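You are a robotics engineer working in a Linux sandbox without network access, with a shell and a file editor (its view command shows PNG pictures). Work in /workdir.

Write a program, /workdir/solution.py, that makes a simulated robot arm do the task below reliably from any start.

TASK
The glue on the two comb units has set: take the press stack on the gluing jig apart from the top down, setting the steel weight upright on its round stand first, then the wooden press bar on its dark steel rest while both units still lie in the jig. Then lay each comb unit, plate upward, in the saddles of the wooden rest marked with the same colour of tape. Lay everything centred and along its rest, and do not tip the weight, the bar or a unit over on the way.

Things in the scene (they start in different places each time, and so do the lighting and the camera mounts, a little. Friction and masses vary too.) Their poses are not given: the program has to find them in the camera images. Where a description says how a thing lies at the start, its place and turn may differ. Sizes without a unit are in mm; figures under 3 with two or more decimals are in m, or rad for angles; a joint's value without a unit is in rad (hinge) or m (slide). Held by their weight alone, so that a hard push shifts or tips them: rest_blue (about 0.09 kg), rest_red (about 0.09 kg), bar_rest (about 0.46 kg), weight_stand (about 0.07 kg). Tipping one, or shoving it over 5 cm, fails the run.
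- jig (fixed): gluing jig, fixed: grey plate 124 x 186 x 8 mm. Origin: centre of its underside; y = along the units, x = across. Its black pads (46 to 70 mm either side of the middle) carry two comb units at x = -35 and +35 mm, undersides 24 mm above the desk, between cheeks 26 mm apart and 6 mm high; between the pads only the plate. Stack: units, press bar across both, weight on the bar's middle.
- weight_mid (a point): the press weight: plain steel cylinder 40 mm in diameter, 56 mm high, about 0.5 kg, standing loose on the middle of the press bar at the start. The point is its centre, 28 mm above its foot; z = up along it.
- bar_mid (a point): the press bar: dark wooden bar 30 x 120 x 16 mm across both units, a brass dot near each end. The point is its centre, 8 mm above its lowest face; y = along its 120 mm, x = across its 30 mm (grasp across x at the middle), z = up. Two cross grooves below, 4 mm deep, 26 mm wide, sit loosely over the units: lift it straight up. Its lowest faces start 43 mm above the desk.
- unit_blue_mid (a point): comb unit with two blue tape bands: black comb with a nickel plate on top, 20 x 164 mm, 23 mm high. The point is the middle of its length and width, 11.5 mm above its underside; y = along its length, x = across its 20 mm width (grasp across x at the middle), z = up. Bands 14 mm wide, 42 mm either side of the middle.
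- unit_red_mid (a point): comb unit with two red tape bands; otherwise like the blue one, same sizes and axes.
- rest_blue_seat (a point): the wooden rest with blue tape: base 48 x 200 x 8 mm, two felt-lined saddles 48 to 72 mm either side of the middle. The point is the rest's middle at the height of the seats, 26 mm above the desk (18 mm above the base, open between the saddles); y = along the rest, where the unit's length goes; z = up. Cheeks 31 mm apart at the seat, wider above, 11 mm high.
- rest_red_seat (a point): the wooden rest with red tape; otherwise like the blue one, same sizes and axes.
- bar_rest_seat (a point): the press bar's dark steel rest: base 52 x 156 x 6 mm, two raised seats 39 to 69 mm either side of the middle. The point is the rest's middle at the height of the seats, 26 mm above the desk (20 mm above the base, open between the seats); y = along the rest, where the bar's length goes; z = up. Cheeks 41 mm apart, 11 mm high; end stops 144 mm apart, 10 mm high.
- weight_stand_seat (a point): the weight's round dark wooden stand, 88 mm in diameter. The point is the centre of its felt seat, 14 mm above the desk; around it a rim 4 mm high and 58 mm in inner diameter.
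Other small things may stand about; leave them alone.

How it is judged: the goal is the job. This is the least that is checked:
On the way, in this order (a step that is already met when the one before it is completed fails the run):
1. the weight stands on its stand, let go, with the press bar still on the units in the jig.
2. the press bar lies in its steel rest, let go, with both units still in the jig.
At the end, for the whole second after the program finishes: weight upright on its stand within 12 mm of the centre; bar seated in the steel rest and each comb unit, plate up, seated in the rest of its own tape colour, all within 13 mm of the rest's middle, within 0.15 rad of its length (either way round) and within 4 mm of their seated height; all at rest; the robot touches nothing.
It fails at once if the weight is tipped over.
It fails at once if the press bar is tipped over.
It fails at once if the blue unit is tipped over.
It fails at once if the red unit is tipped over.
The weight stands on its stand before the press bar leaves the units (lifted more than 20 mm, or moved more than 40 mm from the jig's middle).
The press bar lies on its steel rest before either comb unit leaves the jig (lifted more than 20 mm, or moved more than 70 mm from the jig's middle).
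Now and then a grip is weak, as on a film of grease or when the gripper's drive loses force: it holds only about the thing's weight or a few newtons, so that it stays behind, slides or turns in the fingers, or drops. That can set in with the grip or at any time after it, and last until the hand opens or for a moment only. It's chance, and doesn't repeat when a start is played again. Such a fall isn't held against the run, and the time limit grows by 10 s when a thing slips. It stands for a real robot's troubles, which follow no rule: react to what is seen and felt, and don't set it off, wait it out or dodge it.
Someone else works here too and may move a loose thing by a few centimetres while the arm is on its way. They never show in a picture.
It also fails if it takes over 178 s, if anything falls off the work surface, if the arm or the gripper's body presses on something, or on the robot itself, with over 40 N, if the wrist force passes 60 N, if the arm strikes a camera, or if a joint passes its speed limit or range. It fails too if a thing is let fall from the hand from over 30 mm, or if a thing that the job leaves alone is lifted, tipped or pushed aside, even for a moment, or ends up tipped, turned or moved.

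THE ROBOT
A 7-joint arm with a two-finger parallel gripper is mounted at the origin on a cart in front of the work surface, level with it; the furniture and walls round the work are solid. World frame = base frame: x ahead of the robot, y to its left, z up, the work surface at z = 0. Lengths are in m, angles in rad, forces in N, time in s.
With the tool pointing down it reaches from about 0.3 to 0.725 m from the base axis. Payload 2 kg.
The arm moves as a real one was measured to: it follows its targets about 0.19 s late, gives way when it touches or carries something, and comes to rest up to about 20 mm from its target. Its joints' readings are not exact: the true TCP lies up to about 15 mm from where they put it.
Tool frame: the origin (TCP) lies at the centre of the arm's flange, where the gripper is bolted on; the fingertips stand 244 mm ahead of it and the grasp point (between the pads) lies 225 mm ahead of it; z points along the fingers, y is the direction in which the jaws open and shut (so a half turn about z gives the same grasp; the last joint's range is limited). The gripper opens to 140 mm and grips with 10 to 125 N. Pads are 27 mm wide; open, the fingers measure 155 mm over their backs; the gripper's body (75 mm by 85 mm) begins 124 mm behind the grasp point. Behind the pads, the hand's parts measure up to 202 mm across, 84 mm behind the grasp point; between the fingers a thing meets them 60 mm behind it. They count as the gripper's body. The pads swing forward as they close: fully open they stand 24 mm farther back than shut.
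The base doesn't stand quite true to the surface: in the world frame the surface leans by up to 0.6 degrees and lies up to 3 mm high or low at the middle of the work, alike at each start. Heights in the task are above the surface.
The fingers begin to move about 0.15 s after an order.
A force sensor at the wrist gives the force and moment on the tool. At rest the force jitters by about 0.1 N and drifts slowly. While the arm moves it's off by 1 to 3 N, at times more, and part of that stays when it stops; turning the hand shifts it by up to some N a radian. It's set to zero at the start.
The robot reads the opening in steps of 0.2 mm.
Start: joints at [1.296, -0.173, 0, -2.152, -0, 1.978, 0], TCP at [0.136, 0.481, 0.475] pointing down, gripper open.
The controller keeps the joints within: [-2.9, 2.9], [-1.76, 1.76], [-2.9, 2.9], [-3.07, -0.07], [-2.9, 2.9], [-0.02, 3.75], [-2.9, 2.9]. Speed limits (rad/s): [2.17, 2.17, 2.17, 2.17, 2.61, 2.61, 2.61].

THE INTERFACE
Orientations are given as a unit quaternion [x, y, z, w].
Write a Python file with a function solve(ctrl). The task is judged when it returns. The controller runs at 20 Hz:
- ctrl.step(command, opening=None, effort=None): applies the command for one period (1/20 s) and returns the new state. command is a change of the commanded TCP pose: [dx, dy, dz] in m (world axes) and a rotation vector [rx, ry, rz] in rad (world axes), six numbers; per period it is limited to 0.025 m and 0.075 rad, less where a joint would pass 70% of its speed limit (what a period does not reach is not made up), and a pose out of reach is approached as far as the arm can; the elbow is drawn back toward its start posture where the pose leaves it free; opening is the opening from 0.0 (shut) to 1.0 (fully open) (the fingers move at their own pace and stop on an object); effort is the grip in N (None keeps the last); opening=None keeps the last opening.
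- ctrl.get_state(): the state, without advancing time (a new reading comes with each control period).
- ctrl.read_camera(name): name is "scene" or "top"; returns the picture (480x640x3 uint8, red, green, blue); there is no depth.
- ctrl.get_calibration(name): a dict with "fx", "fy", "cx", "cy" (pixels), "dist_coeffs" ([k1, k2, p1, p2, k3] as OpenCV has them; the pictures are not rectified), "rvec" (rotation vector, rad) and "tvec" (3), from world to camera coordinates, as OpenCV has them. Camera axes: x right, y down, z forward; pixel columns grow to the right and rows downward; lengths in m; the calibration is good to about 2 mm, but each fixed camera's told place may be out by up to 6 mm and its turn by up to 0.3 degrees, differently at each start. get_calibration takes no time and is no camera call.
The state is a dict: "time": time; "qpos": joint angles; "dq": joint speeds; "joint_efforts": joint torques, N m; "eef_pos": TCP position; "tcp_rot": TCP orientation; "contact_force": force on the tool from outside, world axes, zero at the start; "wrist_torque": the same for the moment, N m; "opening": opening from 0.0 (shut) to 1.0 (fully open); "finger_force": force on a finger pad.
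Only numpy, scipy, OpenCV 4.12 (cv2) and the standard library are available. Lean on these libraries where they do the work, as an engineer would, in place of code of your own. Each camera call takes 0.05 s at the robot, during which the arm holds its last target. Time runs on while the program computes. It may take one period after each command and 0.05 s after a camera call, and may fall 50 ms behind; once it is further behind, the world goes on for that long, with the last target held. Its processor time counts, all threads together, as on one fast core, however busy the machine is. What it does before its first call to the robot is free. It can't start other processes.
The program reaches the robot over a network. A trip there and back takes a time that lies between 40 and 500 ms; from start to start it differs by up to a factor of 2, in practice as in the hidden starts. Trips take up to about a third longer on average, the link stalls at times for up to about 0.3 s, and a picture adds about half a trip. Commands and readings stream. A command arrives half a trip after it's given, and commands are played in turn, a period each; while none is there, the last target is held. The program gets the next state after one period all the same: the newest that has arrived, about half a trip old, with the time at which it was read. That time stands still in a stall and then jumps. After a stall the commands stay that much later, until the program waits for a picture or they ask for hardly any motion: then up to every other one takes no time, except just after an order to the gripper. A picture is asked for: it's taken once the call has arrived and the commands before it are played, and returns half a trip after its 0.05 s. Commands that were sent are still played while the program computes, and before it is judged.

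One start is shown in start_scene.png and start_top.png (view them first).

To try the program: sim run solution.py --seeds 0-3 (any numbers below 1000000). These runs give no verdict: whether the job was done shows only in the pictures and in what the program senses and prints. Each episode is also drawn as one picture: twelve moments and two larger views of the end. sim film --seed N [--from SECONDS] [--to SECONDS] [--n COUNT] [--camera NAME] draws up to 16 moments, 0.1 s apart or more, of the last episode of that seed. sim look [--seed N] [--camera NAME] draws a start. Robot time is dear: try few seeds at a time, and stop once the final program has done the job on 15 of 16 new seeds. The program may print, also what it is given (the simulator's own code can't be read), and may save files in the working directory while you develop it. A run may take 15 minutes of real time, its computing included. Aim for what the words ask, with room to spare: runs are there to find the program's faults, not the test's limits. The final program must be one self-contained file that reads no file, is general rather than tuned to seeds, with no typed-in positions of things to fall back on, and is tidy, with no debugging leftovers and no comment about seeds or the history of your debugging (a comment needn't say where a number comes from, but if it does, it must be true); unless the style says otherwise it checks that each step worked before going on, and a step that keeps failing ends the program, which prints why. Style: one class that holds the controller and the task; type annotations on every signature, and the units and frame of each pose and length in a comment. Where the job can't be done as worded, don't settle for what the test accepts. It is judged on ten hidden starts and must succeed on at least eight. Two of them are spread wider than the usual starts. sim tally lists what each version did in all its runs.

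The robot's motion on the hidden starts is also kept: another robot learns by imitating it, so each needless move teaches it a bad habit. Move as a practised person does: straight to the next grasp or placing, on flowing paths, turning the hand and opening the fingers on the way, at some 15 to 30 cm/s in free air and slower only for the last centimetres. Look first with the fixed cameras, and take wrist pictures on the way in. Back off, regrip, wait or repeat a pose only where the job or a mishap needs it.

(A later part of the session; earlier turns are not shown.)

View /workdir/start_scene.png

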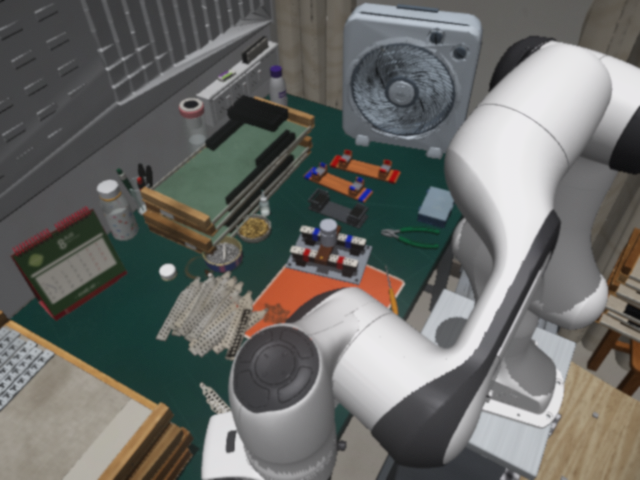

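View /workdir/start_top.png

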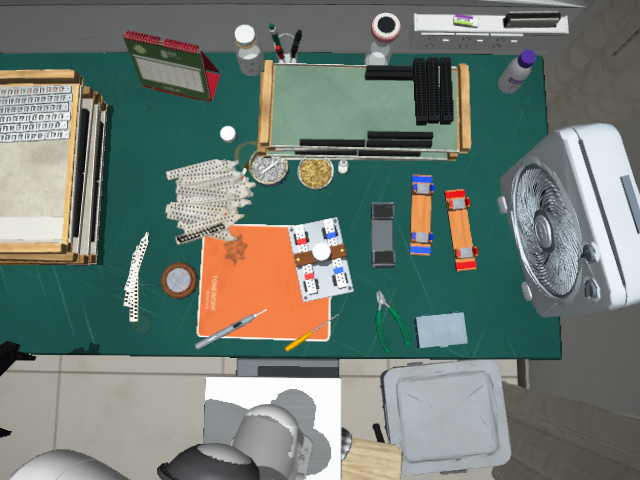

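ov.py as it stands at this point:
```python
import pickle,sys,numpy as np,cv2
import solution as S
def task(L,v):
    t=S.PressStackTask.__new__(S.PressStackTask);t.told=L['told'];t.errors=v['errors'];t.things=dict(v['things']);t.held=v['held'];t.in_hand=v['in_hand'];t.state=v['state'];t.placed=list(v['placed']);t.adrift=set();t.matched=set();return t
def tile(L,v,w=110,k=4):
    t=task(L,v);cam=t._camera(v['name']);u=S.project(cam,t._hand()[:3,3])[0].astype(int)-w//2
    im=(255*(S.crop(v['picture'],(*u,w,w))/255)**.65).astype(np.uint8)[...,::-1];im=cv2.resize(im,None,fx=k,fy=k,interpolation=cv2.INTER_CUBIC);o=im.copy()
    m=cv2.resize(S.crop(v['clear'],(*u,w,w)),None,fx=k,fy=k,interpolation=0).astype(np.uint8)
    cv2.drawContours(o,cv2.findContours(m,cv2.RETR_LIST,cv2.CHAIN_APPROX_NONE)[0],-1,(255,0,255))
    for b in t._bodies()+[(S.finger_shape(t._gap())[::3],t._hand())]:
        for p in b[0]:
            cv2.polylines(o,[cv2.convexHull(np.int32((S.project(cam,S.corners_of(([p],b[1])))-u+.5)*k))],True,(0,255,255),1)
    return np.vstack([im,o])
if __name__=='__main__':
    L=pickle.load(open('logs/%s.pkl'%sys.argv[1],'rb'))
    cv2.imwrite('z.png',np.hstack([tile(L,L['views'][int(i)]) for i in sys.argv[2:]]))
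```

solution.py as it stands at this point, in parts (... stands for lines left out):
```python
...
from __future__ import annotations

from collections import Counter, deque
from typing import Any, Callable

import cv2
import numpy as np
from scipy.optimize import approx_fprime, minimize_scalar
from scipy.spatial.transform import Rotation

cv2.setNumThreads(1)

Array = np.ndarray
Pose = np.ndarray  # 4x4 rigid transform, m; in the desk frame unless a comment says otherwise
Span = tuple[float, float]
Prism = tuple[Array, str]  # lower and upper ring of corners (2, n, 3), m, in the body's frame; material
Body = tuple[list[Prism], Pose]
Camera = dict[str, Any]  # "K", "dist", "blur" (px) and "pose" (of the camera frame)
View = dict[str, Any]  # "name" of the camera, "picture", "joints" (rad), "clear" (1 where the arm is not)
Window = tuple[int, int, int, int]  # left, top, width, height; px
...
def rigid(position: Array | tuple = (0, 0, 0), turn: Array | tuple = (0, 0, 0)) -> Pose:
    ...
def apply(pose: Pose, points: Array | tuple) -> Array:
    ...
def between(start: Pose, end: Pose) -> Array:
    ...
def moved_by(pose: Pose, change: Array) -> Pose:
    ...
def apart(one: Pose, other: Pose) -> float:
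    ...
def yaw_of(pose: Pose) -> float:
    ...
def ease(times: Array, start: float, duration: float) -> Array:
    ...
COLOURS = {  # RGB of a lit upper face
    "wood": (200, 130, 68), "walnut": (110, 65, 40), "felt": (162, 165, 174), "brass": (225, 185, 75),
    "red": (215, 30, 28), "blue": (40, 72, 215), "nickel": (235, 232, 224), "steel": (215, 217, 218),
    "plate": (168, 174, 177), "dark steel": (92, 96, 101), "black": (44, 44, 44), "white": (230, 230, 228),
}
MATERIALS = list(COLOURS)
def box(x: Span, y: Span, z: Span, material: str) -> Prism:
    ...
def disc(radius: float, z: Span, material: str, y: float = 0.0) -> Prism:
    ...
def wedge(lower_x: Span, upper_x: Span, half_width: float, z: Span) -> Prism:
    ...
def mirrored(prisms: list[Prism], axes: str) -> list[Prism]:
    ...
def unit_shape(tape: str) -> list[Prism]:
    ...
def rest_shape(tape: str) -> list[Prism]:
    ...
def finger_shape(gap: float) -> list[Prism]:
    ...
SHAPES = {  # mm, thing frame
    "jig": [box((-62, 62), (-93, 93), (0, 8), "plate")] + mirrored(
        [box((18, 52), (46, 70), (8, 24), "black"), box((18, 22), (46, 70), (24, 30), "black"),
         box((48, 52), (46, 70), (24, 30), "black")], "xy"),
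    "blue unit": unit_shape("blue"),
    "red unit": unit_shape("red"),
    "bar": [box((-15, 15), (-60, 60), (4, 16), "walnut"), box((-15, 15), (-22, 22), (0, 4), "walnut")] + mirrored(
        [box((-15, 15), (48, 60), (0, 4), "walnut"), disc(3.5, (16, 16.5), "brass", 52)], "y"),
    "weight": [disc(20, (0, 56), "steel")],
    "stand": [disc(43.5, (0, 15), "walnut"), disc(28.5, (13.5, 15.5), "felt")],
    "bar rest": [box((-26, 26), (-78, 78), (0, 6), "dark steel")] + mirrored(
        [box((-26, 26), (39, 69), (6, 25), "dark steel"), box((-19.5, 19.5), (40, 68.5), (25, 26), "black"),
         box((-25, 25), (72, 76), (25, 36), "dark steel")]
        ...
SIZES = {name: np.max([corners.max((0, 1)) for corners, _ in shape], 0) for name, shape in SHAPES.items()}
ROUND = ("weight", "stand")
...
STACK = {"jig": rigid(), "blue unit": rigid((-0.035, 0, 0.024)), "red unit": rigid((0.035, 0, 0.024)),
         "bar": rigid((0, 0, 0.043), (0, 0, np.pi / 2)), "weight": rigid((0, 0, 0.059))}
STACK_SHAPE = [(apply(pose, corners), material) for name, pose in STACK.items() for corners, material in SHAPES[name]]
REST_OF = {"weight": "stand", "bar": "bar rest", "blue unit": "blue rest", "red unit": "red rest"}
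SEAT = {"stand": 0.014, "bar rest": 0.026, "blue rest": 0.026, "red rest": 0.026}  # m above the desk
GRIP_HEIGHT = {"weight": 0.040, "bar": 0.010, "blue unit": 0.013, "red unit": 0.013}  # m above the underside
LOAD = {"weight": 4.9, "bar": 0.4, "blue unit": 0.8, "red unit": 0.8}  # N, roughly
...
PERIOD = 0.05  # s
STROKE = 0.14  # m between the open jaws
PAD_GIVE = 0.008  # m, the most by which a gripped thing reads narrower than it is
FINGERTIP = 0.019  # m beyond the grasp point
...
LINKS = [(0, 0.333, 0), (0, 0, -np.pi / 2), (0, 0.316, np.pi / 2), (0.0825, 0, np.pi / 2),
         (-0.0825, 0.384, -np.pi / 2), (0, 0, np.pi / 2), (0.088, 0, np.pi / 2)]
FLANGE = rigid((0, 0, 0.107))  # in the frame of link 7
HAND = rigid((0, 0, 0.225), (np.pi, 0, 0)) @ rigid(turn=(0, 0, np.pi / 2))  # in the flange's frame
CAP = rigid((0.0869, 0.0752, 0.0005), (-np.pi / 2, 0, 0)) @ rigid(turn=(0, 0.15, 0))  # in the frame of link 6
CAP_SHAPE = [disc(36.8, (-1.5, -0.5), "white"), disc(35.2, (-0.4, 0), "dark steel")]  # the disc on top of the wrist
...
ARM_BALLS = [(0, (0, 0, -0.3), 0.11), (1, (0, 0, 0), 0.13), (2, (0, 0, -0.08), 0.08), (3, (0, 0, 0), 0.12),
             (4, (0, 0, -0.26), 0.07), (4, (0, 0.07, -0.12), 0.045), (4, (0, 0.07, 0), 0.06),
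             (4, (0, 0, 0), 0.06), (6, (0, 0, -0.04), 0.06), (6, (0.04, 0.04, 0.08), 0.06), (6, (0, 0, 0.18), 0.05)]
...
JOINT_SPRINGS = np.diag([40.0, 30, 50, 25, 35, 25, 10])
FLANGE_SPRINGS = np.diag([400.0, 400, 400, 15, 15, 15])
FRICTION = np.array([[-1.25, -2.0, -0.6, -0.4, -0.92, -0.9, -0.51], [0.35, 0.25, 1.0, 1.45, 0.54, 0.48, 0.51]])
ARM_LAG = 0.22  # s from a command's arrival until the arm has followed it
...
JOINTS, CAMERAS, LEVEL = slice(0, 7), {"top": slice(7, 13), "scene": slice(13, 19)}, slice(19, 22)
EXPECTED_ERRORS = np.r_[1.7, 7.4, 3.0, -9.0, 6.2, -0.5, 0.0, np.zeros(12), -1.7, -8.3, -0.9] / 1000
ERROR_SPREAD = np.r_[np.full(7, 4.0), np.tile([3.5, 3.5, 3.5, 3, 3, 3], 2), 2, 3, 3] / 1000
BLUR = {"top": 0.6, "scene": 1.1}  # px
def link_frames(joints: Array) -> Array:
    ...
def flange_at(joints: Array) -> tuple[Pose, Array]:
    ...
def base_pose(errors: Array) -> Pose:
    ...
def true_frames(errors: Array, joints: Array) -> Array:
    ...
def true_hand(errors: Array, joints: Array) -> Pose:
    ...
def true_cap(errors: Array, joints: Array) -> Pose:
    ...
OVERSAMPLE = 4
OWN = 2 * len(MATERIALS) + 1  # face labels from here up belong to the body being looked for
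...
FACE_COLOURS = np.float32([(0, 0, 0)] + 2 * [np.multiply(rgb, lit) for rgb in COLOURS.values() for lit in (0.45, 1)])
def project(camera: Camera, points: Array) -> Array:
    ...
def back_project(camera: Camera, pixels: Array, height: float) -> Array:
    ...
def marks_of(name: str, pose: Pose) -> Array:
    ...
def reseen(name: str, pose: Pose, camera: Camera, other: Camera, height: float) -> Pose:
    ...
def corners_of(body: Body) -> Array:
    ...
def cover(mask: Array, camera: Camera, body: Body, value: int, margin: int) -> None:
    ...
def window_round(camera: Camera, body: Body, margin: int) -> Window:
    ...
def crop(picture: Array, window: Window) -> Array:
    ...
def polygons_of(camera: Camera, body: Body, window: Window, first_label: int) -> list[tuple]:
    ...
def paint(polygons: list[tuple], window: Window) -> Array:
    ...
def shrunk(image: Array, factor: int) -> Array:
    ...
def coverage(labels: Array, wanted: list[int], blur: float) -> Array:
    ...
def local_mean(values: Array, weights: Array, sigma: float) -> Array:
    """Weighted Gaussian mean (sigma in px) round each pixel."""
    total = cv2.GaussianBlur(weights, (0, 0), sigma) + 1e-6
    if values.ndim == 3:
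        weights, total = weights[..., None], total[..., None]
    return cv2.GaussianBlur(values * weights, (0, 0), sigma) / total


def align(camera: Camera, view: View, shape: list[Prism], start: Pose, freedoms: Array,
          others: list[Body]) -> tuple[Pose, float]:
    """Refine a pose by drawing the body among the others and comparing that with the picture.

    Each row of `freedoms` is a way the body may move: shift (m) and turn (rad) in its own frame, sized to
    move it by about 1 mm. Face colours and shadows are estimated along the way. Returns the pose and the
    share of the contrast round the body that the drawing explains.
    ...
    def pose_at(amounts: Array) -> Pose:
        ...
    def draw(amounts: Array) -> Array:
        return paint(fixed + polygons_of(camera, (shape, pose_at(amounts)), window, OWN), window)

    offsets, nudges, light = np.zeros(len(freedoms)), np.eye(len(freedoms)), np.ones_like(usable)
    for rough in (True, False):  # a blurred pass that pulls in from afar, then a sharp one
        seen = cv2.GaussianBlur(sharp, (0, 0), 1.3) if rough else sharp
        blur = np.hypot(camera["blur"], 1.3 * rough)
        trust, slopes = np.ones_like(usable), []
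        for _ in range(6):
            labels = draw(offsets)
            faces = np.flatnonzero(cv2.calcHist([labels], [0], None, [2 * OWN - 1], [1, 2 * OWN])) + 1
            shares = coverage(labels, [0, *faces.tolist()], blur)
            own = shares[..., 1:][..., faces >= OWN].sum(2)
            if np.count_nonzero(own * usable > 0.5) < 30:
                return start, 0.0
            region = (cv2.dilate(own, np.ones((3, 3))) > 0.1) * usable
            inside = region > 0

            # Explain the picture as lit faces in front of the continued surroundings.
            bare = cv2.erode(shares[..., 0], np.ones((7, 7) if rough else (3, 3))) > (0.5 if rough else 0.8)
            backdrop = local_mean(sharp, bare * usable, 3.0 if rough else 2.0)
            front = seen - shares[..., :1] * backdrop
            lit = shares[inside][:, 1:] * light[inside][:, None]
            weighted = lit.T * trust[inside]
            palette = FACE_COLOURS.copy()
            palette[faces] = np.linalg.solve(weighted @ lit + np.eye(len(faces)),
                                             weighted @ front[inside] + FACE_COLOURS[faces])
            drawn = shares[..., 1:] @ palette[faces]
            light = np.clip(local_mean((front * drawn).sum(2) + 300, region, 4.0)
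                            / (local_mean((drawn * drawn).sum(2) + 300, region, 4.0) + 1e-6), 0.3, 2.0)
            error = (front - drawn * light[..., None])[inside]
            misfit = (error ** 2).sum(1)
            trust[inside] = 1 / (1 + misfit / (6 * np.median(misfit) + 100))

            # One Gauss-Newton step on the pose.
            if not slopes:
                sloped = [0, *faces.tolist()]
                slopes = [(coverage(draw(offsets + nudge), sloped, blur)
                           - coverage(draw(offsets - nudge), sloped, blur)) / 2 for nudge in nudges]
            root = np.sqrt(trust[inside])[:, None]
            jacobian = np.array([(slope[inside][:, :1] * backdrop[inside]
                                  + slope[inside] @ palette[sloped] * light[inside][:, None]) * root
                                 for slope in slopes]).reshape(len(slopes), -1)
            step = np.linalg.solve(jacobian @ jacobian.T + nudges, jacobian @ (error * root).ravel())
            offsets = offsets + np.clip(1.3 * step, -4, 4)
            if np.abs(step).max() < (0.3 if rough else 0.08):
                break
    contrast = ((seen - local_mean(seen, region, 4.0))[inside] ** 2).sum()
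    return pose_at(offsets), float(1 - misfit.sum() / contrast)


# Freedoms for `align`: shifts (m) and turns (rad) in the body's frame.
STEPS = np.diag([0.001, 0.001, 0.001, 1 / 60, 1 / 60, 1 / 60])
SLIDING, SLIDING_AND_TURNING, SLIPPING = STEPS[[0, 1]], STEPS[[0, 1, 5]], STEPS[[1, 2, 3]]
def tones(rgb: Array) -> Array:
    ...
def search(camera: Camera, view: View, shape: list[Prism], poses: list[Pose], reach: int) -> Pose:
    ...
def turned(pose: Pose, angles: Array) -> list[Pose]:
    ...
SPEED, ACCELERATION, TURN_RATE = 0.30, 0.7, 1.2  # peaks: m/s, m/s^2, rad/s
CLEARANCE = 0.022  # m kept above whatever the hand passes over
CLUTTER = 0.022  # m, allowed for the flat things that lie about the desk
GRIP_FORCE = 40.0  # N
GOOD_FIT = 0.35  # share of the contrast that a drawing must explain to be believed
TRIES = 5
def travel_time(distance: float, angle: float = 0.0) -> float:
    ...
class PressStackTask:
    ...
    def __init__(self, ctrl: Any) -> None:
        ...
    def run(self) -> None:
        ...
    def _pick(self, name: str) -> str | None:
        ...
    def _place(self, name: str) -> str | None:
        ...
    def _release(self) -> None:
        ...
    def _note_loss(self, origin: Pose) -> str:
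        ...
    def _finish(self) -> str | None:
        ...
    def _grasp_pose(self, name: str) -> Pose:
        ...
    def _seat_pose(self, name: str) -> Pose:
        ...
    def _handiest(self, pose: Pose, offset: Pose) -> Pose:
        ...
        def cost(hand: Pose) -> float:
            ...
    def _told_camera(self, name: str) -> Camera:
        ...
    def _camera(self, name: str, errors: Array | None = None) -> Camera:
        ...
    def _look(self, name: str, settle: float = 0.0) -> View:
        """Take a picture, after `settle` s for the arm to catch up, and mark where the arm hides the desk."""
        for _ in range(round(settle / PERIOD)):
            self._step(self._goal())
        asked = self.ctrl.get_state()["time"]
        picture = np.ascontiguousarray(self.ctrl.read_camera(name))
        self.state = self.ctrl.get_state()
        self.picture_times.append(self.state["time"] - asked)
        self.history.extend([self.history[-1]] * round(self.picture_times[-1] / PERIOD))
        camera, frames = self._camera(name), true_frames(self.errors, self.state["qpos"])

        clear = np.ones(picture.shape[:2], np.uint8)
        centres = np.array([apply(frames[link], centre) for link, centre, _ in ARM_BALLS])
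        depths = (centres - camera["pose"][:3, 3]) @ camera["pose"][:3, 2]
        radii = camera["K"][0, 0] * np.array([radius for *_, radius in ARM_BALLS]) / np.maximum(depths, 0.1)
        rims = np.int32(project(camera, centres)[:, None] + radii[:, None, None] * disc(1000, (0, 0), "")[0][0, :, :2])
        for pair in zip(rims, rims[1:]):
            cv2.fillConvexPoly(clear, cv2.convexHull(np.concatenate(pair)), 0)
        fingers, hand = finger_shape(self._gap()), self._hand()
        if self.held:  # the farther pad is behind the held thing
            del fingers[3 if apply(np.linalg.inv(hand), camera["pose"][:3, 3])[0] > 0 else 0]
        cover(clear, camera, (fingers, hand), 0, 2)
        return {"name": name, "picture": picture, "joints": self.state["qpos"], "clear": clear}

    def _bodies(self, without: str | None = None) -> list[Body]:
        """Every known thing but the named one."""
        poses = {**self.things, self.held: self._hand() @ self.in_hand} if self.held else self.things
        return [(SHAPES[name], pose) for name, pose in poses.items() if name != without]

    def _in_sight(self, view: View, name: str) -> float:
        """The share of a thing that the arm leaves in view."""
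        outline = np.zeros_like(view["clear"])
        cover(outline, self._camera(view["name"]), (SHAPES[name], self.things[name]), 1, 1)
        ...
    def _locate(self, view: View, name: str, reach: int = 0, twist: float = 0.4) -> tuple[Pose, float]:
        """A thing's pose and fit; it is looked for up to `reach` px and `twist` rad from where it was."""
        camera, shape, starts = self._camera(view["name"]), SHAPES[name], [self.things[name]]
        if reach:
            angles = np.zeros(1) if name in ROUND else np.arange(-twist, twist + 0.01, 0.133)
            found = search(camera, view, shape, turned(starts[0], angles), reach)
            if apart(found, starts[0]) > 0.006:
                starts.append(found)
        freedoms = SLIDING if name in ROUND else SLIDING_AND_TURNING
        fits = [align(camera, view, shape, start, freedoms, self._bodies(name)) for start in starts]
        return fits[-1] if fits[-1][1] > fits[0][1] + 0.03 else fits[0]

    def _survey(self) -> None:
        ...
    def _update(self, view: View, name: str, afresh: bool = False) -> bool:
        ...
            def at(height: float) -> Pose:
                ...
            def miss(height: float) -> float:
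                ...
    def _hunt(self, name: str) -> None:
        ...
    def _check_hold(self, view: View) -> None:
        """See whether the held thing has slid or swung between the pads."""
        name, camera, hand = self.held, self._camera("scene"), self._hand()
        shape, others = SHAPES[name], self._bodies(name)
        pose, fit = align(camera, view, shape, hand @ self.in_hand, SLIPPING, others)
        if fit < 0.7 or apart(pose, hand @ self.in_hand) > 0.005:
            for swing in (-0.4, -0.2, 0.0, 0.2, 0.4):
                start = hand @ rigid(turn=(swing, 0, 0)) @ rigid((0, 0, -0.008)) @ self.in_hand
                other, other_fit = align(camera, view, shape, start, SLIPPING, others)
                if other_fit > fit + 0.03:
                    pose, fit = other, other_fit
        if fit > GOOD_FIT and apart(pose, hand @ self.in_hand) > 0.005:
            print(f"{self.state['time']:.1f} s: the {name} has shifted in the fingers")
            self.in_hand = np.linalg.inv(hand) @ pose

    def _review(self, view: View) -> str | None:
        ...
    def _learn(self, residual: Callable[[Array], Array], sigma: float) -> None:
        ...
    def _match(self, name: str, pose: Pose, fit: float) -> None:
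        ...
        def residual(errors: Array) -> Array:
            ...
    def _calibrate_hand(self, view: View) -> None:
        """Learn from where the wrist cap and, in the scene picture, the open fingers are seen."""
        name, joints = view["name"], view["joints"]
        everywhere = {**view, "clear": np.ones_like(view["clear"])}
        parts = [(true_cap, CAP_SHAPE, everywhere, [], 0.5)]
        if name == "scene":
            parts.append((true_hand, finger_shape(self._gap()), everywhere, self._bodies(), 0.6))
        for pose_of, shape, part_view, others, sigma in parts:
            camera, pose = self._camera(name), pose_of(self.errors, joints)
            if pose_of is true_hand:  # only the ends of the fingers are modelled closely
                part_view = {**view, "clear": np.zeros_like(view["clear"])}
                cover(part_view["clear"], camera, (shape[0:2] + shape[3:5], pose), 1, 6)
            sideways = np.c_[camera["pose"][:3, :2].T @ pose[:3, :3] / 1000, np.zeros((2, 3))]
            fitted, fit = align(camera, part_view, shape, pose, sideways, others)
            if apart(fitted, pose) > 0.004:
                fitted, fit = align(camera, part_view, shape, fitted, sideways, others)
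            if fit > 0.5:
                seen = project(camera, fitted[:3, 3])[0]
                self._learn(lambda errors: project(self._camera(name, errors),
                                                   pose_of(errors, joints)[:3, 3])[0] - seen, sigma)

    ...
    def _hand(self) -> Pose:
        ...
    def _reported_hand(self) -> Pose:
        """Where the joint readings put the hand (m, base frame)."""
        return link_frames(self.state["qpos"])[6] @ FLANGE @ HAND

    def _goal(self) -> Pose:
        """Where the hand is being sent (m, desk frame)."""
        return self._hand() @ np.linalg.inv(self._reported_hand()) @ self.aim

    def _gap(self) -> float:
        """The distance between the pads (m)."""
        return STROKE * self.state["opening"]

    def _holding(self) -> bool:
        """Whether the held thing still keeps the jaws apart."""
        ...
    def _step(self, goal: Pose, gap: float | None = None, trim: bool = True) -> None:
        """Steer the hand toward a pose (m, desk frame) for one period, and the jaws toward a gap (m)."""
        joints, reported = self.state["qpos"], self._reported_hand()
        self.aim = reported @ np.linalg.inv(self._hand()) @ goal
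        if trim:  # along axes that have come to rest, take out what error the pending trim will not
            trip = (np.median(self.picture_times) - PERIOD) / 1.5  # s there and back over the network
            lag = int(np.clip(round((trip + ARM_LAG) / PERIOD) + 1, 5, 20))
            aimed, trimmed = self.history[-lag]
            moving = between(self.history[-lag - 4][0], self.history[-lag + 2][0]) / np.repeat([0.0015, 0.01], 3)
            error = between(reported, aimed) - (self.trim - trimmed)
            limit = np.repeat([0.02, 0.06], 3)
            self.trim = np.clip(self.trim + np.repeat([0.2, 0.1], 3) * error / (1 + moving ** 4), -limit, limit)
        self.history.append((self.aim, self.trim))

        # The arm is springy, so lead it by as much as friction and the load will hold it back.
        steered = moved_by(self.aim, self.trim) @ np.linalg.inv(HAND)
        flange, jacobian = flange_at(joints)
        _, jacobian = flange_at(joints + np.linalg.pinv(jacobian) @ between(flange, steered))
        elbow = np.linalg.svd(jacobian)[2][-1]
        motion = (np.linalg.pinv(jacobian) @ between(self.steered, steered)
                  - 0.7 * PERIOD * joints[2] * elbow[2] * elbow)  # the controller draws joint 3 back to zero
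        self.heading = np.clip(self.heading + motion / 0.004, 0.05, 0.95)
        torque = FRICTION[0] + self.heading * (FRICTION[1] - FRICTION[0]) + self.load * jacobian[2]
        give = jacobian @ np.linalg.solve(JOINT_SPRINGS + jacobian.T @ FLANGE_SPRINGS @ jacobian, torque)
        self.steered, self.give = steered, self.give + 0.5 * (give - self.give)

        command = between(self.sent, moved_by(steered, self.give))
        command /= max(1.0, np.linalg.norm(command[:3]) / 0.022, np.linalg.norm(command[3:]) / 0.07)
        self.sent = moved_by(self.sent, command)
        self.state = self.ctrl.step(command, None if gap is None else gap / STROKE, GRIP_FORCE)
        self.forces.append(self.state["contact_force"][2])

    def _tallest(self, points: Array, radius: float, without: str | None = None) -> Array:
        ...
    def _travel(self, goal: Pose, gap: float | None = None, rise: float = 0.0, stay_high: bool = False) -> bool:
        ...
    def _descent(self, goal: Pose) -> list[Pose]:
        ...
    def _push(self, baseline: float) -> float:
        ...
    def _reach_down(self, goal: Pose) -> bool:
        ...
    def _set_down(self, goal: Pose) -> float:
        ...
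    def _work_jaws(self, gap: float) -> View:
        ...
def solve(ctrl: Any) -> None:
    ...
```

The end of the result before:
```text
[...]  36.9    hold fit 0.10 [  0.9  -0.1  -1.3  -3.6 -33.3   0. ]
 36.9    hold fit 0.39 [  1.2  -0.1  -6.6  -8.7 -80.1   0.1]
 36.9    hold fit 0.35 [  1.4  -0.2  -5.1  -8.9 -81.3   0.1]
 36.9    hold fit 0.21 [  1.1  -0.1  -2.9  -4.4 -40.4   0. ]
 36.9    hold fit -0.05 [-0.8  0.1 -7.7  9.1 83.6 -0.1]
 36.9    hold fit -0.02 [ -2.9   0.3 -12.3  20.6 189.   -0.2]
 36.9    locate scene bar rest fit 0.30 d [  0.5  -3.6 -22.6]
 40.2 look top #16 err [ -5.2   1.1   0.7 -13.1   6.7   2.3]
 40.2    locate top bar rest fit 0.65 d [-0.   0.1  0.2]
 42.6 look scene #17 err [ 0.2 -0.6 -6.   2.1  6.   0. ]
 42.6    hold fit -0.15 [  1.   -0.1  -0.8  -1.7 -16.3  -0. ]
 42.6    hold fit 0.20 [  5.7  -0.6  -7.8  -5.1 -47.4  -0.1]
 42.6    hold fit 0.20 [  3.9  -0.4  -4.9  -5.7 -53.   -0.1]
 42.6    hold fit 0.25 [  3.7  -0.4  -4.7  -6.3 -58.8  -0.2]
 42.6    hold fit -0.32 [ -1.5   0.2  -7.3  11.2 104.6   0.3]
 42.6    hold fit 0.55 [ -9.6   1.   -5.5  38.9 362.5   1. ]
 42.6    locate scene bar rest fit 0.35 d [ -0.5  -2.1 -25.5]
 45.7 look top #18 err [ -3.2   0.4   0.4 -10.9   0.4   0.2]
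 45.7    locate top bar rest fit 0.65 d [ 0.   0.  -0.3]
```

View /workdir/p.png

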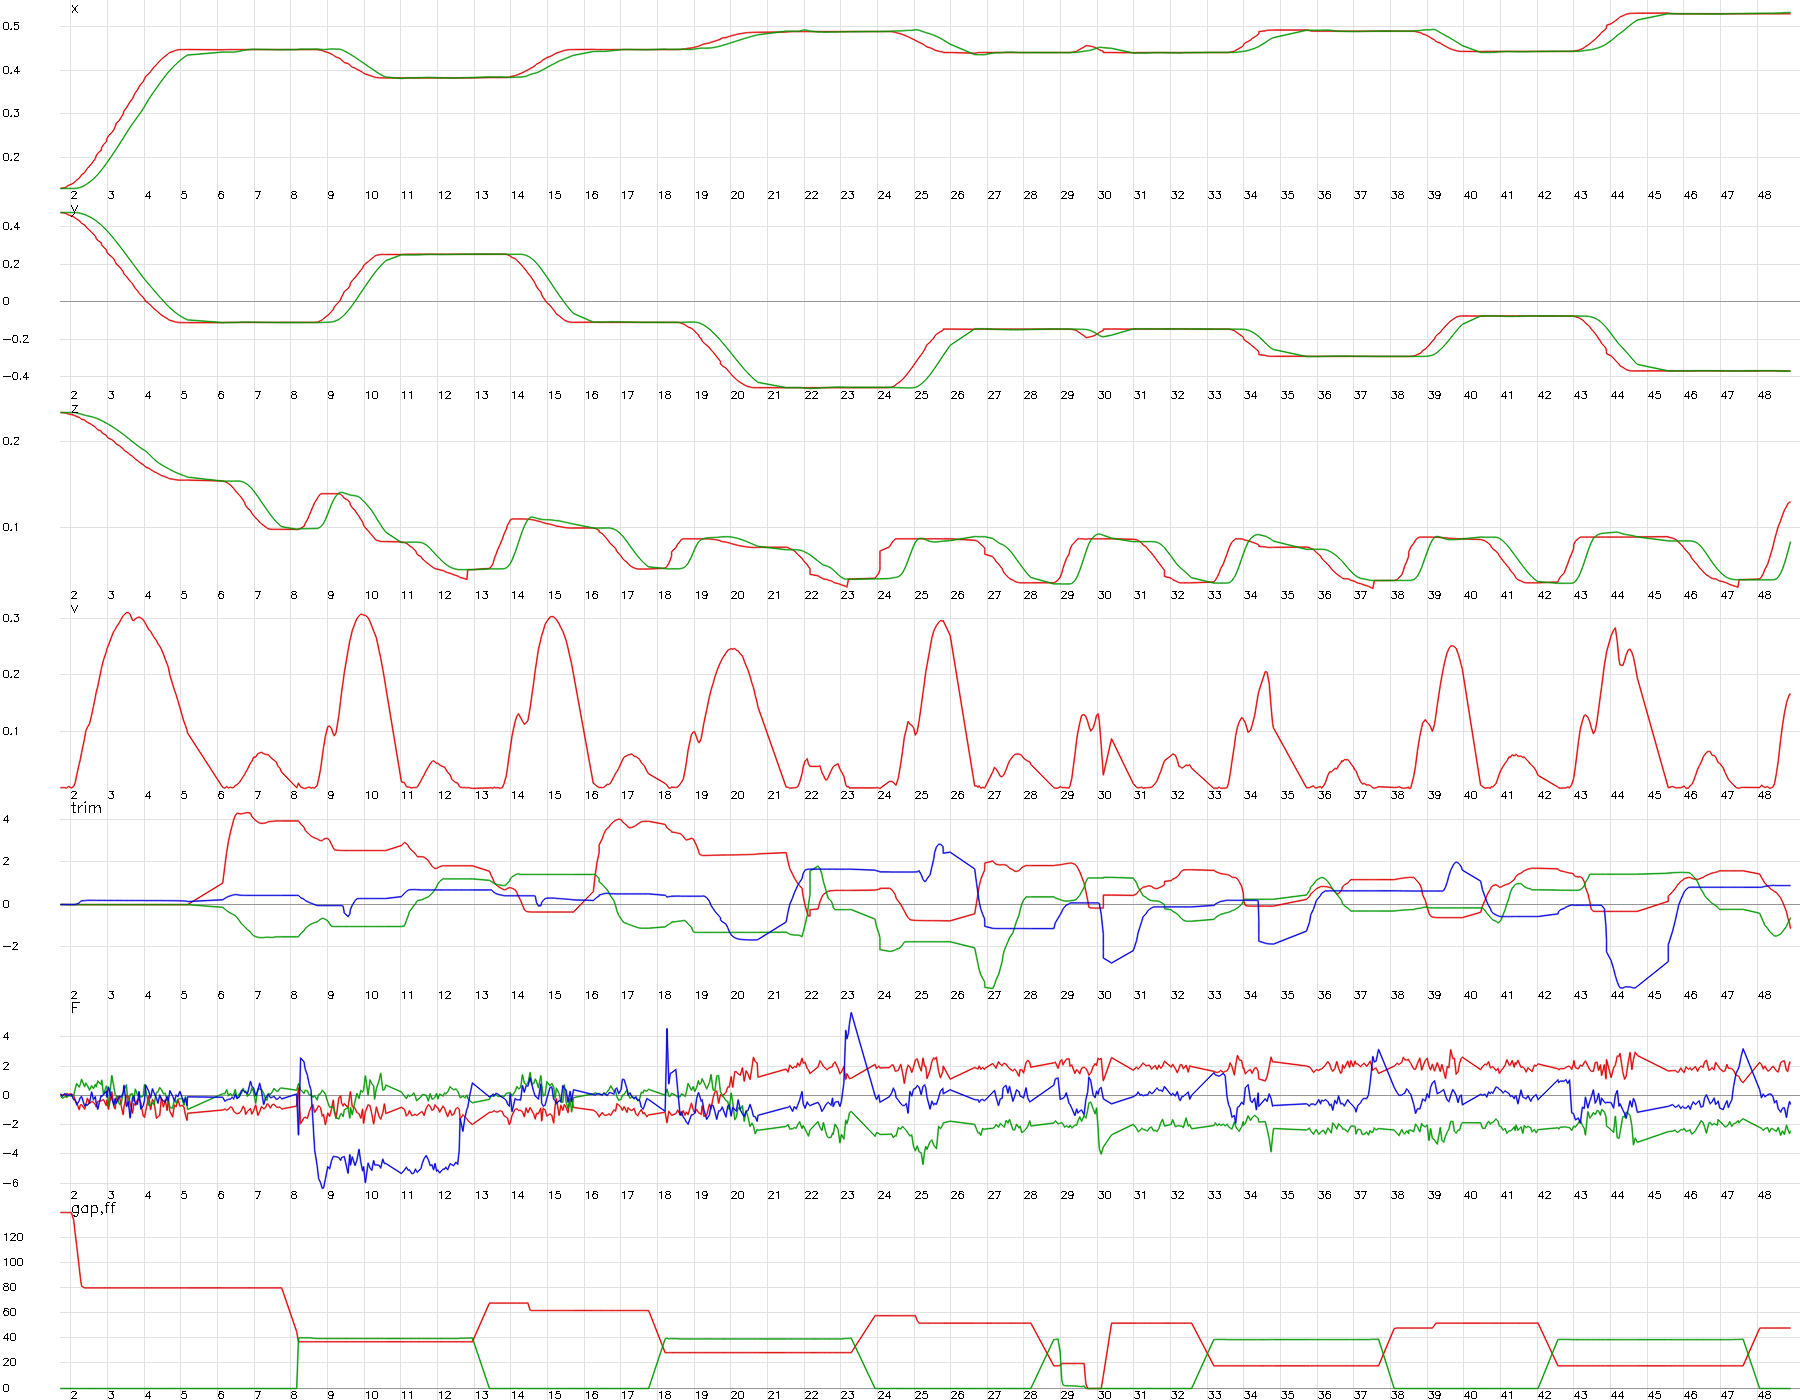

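```bash
cd /workdir; python3 ov.py 86493 9 15 19 21; mv z.png z2.png; python3 ov.py 94218 5 9 11 17
```

View /workdir/z2.png

View /workdir/z.png

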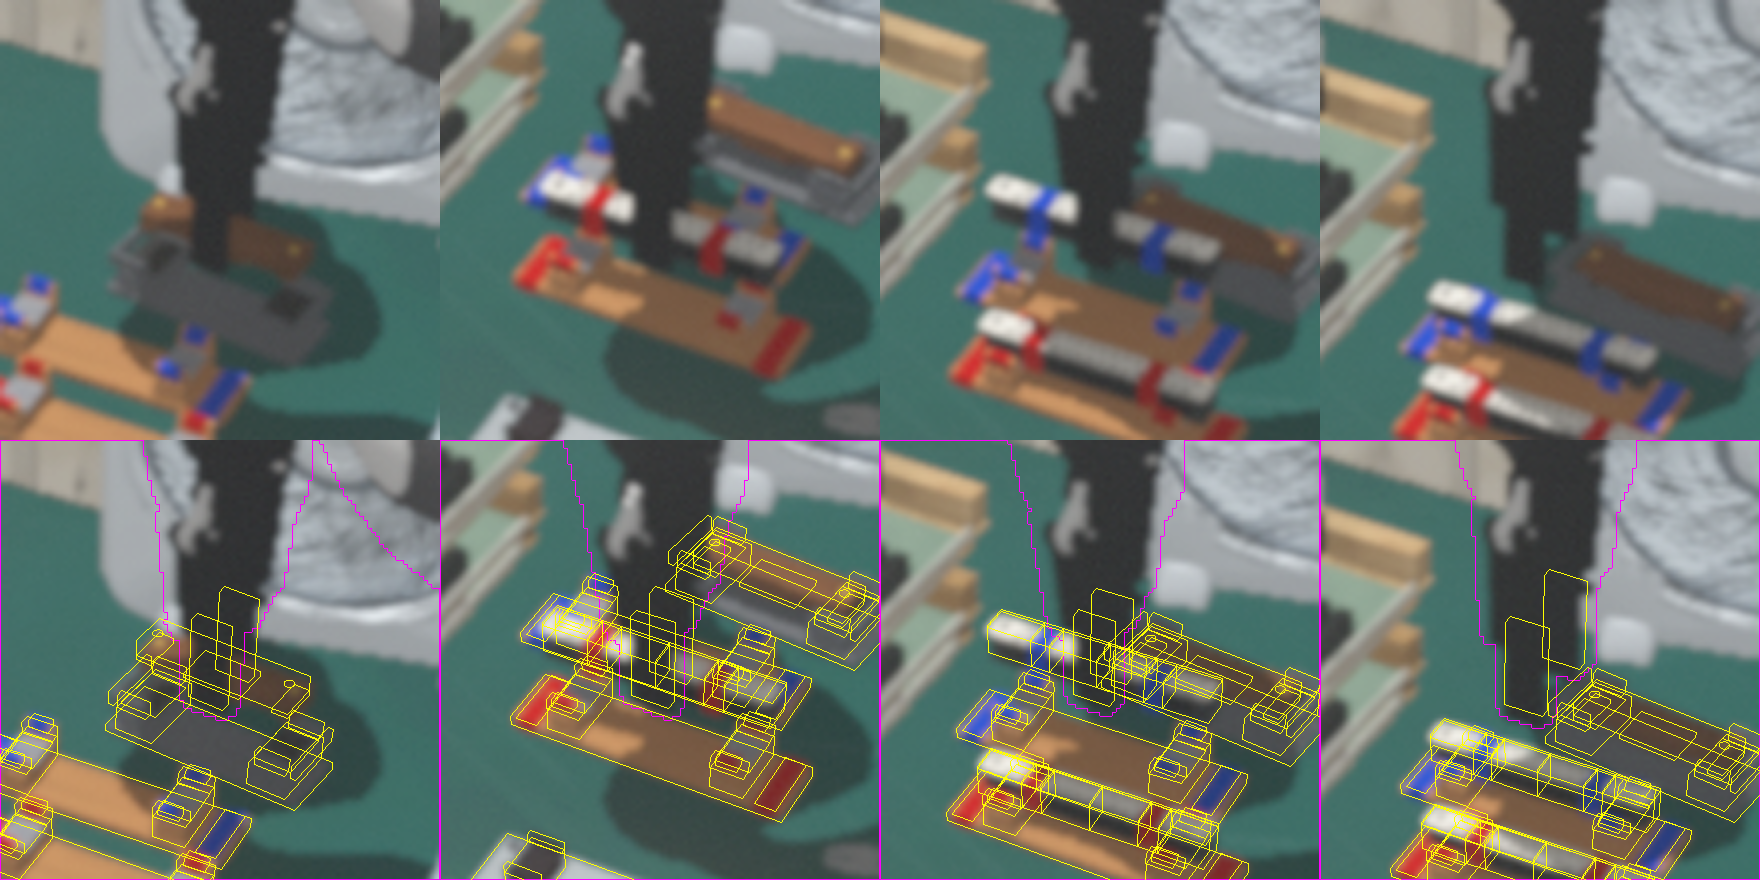

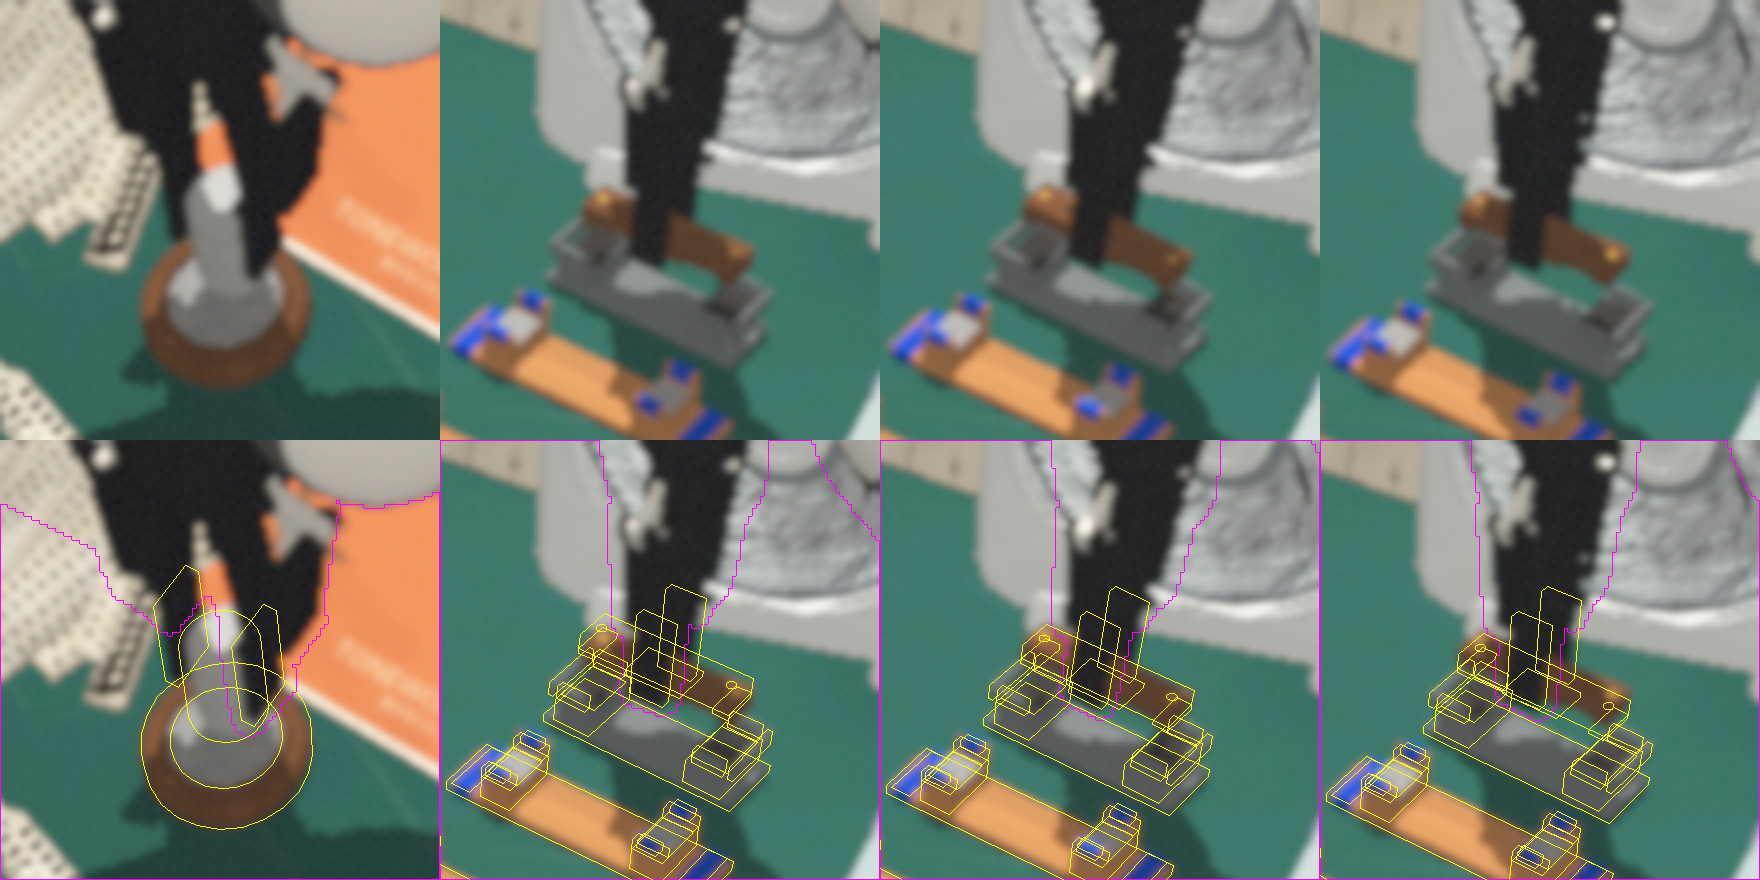

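```bash
cd /workdir; python3 - <<'E'
s=open('solution.py').read()
def rep(a,b,n=1):
    global s
    assert s.count(a)>=1,a
    s=s.replace(a,b)
rep('''            error = (front - drawn * light[..., None])[inside]
''','''            model = (seen - front + drawn * light[..., None])[inside]
            error = shadow_proof(seen[inside] - model, model)
''')
rep('''            jacobian = np.array([(slope[inside][:, :1] * backdrop[inside]
                                  + slope[inside] @ palette[sloped] * light[inside][:, None]) * root
                                 for slope in slopes]).reshape(len(slopes), -1)
''','''            changes = np.array([slope[inside][:, :1] * backdrop[inside]
                                + slope[inside] @ palette[sloped] * light[inside][:, None] for slope in slopes])
            jacobian = (shadow_proof(changes, model) * root).reshape(len(slopes), -1)
''')
rep("((seen - local_mean(seen, region, 4.0))[inside] ** 2).sum()","(shadow_proof((seen - local_mean(seen, region, 4.0))[inside], model) ** 2).sum()")
rep("(6 * np.median(misfit) + 100)","(6 * np.median(misfit) + FLOOR)")
rep('''def align(''','''LAM, FLOOR = 0.25, 20


def shadow_proof(differences: Array, colours: Array) -> Array:
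    """RGB differences with most of the part that merely brightens or darkens the colours taken out."""
    along = colours / (np.linalg.norm(colours, axis=-1, keepdims=True) + 1e-6)
    return differences - (1 - LAM) * (differences * along).sum(-1, keepdims=True) * along


def align(''')
# picture time
rep('''        asked = self.ctrl.get_state()["time"]
''','''        before = self.ctrl.get_state()
''')
rep('''self.state["time"] - asked)''','''self.state["time"] - before["time"])''')
rep('''        camera, frames = self._camera(name), true_frames(self.errors, self.state["qpos"])
''','''        joints = self.state["qpos"]
        if self.picture_times[-1] > 2 * PERIOD:  # the picture is about half a trip older than the state
            motion = CubicHermiteSpline(*([state[key] for state in (before, self.state)] for key in ("time", "qpos", "dq")))
            joints = motion(max(before["time"], self.state["time"] - self._trip() / 2 - PERIOD / 2))
        camera, frames = self._camera(name), true_frames(self.errors, joints)
''')
rep("fingers, hand = finger_shape(self._gap()), self._hand()","fingers, hand = finger_shape(self._gap()), frames[6] @ FLANGE @ HAND")
rep('"joints": self.state["qpos"], "clear"','"joints": joints, "clear"')
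rep("from scipy.optimize","from scipy.interpolate import CubicHermiteSpline\nfrom scipy.optimize")
rep('''            trip = (np.median(self.picture_times) - PERIOD) / 1.5  # s there and back over the network
            lag = int(np.clip(round((trip + ARM_LAG)''','''            lag = int(np.clip(round((self._trip() + ARM_LAG)''')
rep('''    def _gap(self)''','''    def _trip(self) -> float:
        """The time (s) there and back over the network; a picture takes one and a half trips and a period."""
        return (float(np.median(self.picture_times)) - PERIOD) / 1.5

    def _gap(self)''')
rep('''            moving = between(self.history[-lag - 4][0], self.history[-lag + 2][0]) / np.repeat([0.0015, 0.01], 3)
''','''            moved = between(self.history[-lag - 4][0], self.history[-lag + 2][0])
            moving = np.abs(moved) / np.repeat([0.0015, 0.01], 3) + np.linalg.norm(moved[:2]) / 0.01
''')
rep('''    def _bodies(self, without: str | None = None) -> list[Body]:
        """Every known thing but the named one."""
        poses = {**self.things, self.held: self._hand() @ self.in_hand} if self.held else self.things
''','''    def _bodies(self, view: View, without: str | None = None) -> list[Body]:
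        """Every known thing but the named one, as it stood when a picture was taken."""
        poses = dict(self.things)
        if self.held:
            poses[self.held] = true_hand(self.errors, view["joints"]) @ self.in_hand
''')
rep("self._bodies(name)","self._bodies(view, name)")
rep("self._bodies(), 0.6","self._bodies(view), 0.6")
rep('self.held, self._camera("scene"), self._hand()','self.held, self._camera("scene"), true_hand(self.errors, view["joints"])')
open('solution.py','w').write(s)
E
sed -i 's/t._bodies()/t._bodies(v)/; s/t._hand()/S.true_hand(t.errors,v["joints"])/g' ov.py
cat > t4.py <<'E'
import pickle,sys,glob,numpy as np
import solution as S, ov
np.set_printoptions(precision=1,suppress=True,linewidth=200)
S.LAM,S.FLOOR=float(sys.argv[1]),float(sys.argv[2]);out=''
for f in ('logs/86493.pkl','logs/94218.pkl'):
    L=pickle.load(open(f,'rb'))
    for i,v in enumerate(L['views']):
        if v['name']=='scene' and v['held']:
            t=ov.task(L,v);n=S.REST_OF[v['held']];p,q=t._locate(v,n);out+='%s %.2f %s|'%(n,q,S.between(t.things[n],p)[[0,1,5]]*1e3)
            P=t.things[n];r=np.random.default_rng(0);ok=0
            for k in range(6):
                a=r.uniform(0,6.3);t.things[n]=P@S.rigid((.03*np.cos(a),.03*np.sin(a),0),(0,0,r.uniform(-.2,.2)*(n!='stand')));q0=t._locate(v,n)[1];p2,q2=t._locate(v,n,30);out+=' %.2f>%.2f(%.0f)'%(q0,q2,S.apart(p2,P)*1e3)
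            out+='\n'
print(sys.argv[1:]);print(out)
E
export OMP_NUM_THREADS=1 OPENBLAS_NUM_THREADS=1; for a in "1 100" ".35 30" ".2 15" ".1 10"; do python3 t4.py $a & done; wait
```

```text
['.35', '30']
stand 0.84 [0.9 0.6 0. ]| -0.04>0.84(1) -0.13>0.84(1) -0.14>0.84(1) -0.19>0.84(1) -1.23>0.84(1) -0.15>0.84(1)
bar rest 0.75 [ -0.6   0.6 -15.4]| 0.60>0.74(2) 0.46>0.73(2) -0.08>0.74(1) 0.31>0.73(2) 0.34>0.74(2) 0.22>0.73(2)
red rest 0.87 [-0.1 -0.3 -3.4]| -0.45>0.87(1) 0.43>0.87(1) -0.24>0.87(1) -0.35>0.87(1) 0.42>0.87(1) -0.17>0.87(1)
blue rest 0.80 [0.1 0.4 0.8]| -0.87>0.81(1) 0.25>0.80(0) -0.16>0.81(0) -0.25>0.80(1) 0.12>0.80(1) -0.33>0.81(0)
stand 0.59 [0.6 0.2 0. ]| 0.02>0.59(1) -0.40>0.59(1) 0.16>0.59(1) -0.05>0.59(1) -0.50>0.59(1) 0.09>0.59(1)
bar rest 0.67 [-0.  -0.9 -1. ]| -0.14>0.67(1) 0.06>0.67(1) 0.06>0.68(1) 0.04>0.67(1) 0.04>0.67(1) -0.42>0.67(1)
bar rest 0.73 [-0.  -0.7 -1.9]| -0.03>0.18(2) 0.02>0.73(1) -0.15>0.18(2) -0.05>0.18(1) 0.03>0.73(1) -0.49>0.73(1)
bar rest 0.19 [-0.  -0.9  4.2]| -0.01>0.18(2) 0.01>0.19(1) -0.12>0.19(2) -0.07>0.17(2) 0.02>0.18(1) -0.45>0.19(1)
bar rest 0.19 [ 0.1 -1.   2.9]| 0.01>0.15(1) -0.04>0.15(1) 0.08>0.15(1) 0.02>0.13(2) 0.07>0.15(1) -0.41>0.16(1)
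bar rest 0.15 [ 0.2 -1.7 -3.4]| -0.01>0.11(2) 0.19>0.19(19) -0.24>0.11(2) 0.12>0.12(6) -0.19>0.12(2) -0.20>0.10(1)

['.1', '10']
stand 0.92 [1.1 0.5 0. ]| -0.34>0.92(1) -0.54>0.92(1) -0.06>0.88(3) -1.46>0.92(1) -1.90>0.92(1) -0.06>0.90(2)
bar rest 0.80 [ -0.7   0.4 -14.9]| 0.60>0.78(1) 0.46>0.79(1) -0.23>0.78(1) 0.36>0.78(1) 0.34>0.78(1) 0.24>0.78(1)
red rest 0.90 [-0.2 -0.4 -4.2]| -0.50>0.91(1) 0.48>0.91(1) -0.20>0.91(1) -0.40>0.91(1) 0.45>0.90(1) 0.21>0.91(1)
blue rest 0.81 [0.1 0.5 1.2]| -1.11>0.82(1) 0.05>0.81(1) -0.34>0.82(1) -0.35>0.82(1) 0.04>0.81(1) -0.55>0.82(1)
stand 0.67 [0.8 0.2 0. ]| 0.11>0.67(1) -0.65>0.67(1) 0.33>0.67(1) 0.47>0.67(1) -0.74>0.63(1) 0.27>0.67(1)
bar rest 0.84 [-0.1 -0.9 -3.3]| 0.63>0.84(1) 0.48>0.84(1) -0.15>0.85(1) 0.73>0.85(1) 0.58>0.85(1) -0.15>0.84(1)
bar rest 0.92 [-0.2 -0.6  0.2]| 0.16>0.92(1) 0.37>0.92(1) -0.65>0.92(1) 0.91>0.91(2) 0.06>0.92(1) 0.01>0.92(1)
bar rest 0.44 [-0.2 -0.5  2. ]| 0.14>0.45(1) 0.39>0.45(1) -0.57>0.45(1) 0.36>0.44(1) 0.09>0.42(1) -0.06>0.44(1)
bar rest 0.40 [-0.1 -0.5  6. ]| 0.11>0.39(1) 0.46>0.46(13) -0.43>0.41(1) 0.29>0.40(1) 0.00>0.39(1) -0.02>0.41(1)
bar rest 0.37 [-0.1 -0.8 -0.5]| 0.15>0.40(1) 0.47>0.47(11) -0.44>0.40(1) 0.36>0.36(2) -0.21>0.41(1) -0.14>0.40(1)

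['1', '100']
stand 0.64 [-0.2  1.8  0. ]| 0.06>0.64(2) 0.08>0.64(2) 0.17>0.64(2) 0.03>0.64(2) -0.83>0.64(2) 0.21>0.64(2)
bar rest 0.59 [ -0.5   1.2 -22.6]| -0.50>0.59(4) 0.27>0.56(2) 0.23>0.59(4) 0.24>0.50(4) 0.24>0.59(4) -0.28>0.59(3)
red rest 0.72 [-0.1 -0.6 -5.3]| -0.24>0.72(1) 0.20>0.73(1) -0.09>0.72(1) -0.24>0.72(1) 0.35>0.72(1) -0.07>0.72(1)
blue rest 0.75 [-0.   0.5  4.5]| -0.15>0.75(1) 0.51>0.76(1) 0.17>0.76(1) 0.11>0.76(1) 0.32>0.75(0) 0.17>0.76(1)
stand 0.50 [0.1 0.2 0. ]| -0.15>0.47(1) 0.03>0.47(1) 0.05>0.46(1) -0.06>0.47(1) -0.16>0.47(1) 0.10>0.48(1)
bar rest 0.37 [ 0.3 -1.4 -1. ]| 0.20>0.38(2) 0.24>0.38(1) 0.19>0.37(1) 0.17>0.36(4) 0.19>0.36(2) -0.12>0.37(4)
bar rest -0.11 [ 0.3 -2.7 -8.7]| 0.01>0.01(29) 0.04>0.04(41) 0.13>0.13(47) 0.24>0.24(39) 0.26>0.26(41) -0.03>-0.03(44)
bar rest -0.11 [ 0.1 -2.1 15.6]| 0.00>0.00(27) -0.02>-0.02(39) 0.15>0.15(48) 0.26>0.26(41) 0.24>0.24(39) -0.01>-0.01(41)
bar rest 0.01 [  0.9  -5.2 -35.4]| 0.02>0.02(29) 0.19>0.19(35) 0.17>0.17(48) 0.22>0.22(37) 0.24>0.24(40) -0.00>0.03(9)
bar rest -0.08 [  0.8  -5.6 -28.5]| 0.06>0.06(26) 0.06>0.06(36) 0.15>0.15(73) -0.03>-0.03(33) 0.07>0.07(47) -0.19>-0.07(9)

['.2', '15']
stand 0.89 [1.1 0.5 0. ]| -0.20>0.90(1) -0.32>0.90(1) -0.38>0.88(2) -0.68>0.90(1) -1.54>0.90(1) -0.40>0.90(1)
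bar rest 0.78 [ -0.5   0.5 -15.3]| 0.63>0.77(1) 0.47>0.77(2) -0.93>0.77(1) 0.30>0.77(1) 0.34>0.77(1) 0.29>0.77(2)
red rest 0.89 [-0.1 -0.4 -4.1]| -0.46>0.90(1) 0.48>0.89(1) -0.21>0.90(1) -0.37>0.90(1) 0.43>0.90(1) -0.02>0.90(1)
blue rest 0.81 [0.1 0.4 0.8]| -1.17>0.81(1) 0.15>0.80(1) -0.27>0.82(1) -0.33>0.81(1) 0.06>0.81(1) -0.47>0.82(0)
stand 0.65 [0.7 0.2 0. ]| 0.11>0.65(1) -0.58>0.65(1) 0.24>0.65(1) 0.42>0.65(1) -0.67>0.65(1) 0.22>0.65(1)
bar rest 0.78 [-0.1 -0.8 -1.8]| 0.51>0.79(1) 0.29>0.79(1) -0.03>0.79(1) -0.01>0.78(1) -0.03>0.79(1) -0.26>0.79(1)
bar rest 0.85 [-0.2 -0.5  1.3]| 0.09>0.85(1) 0.18>0.85(1) -0.65>0.85(1) 0.27>0.85(1) -0.07>0.85(1) -0.45>0.85(1)
bar rest 0.36 [-0.2 -0.7  1.9]| 0.06>0.33(1) 0.19>0.35(1) -0.31>0.35(1) 0.28>0.28(3) -0.06>0.35(1) -0.49>0.34(1)
bar rest 0.32 [-0.1 -0.7  4. ]| 0.06>0.31(1) 0.19>0.30(1) -0.19>0.31(1) 0.25>0.30(1) -0.04>0.32(1) -0.54>0.32(1)
bar rest 0.29 [ 0.1 -1.2 -2.9]| 0.12>0.29(2) 0.27>0.33(1) -0.67>0.30(1) 0.24>0.29(2) -0.26>0.31(1) -0.16>0.32(1)
```

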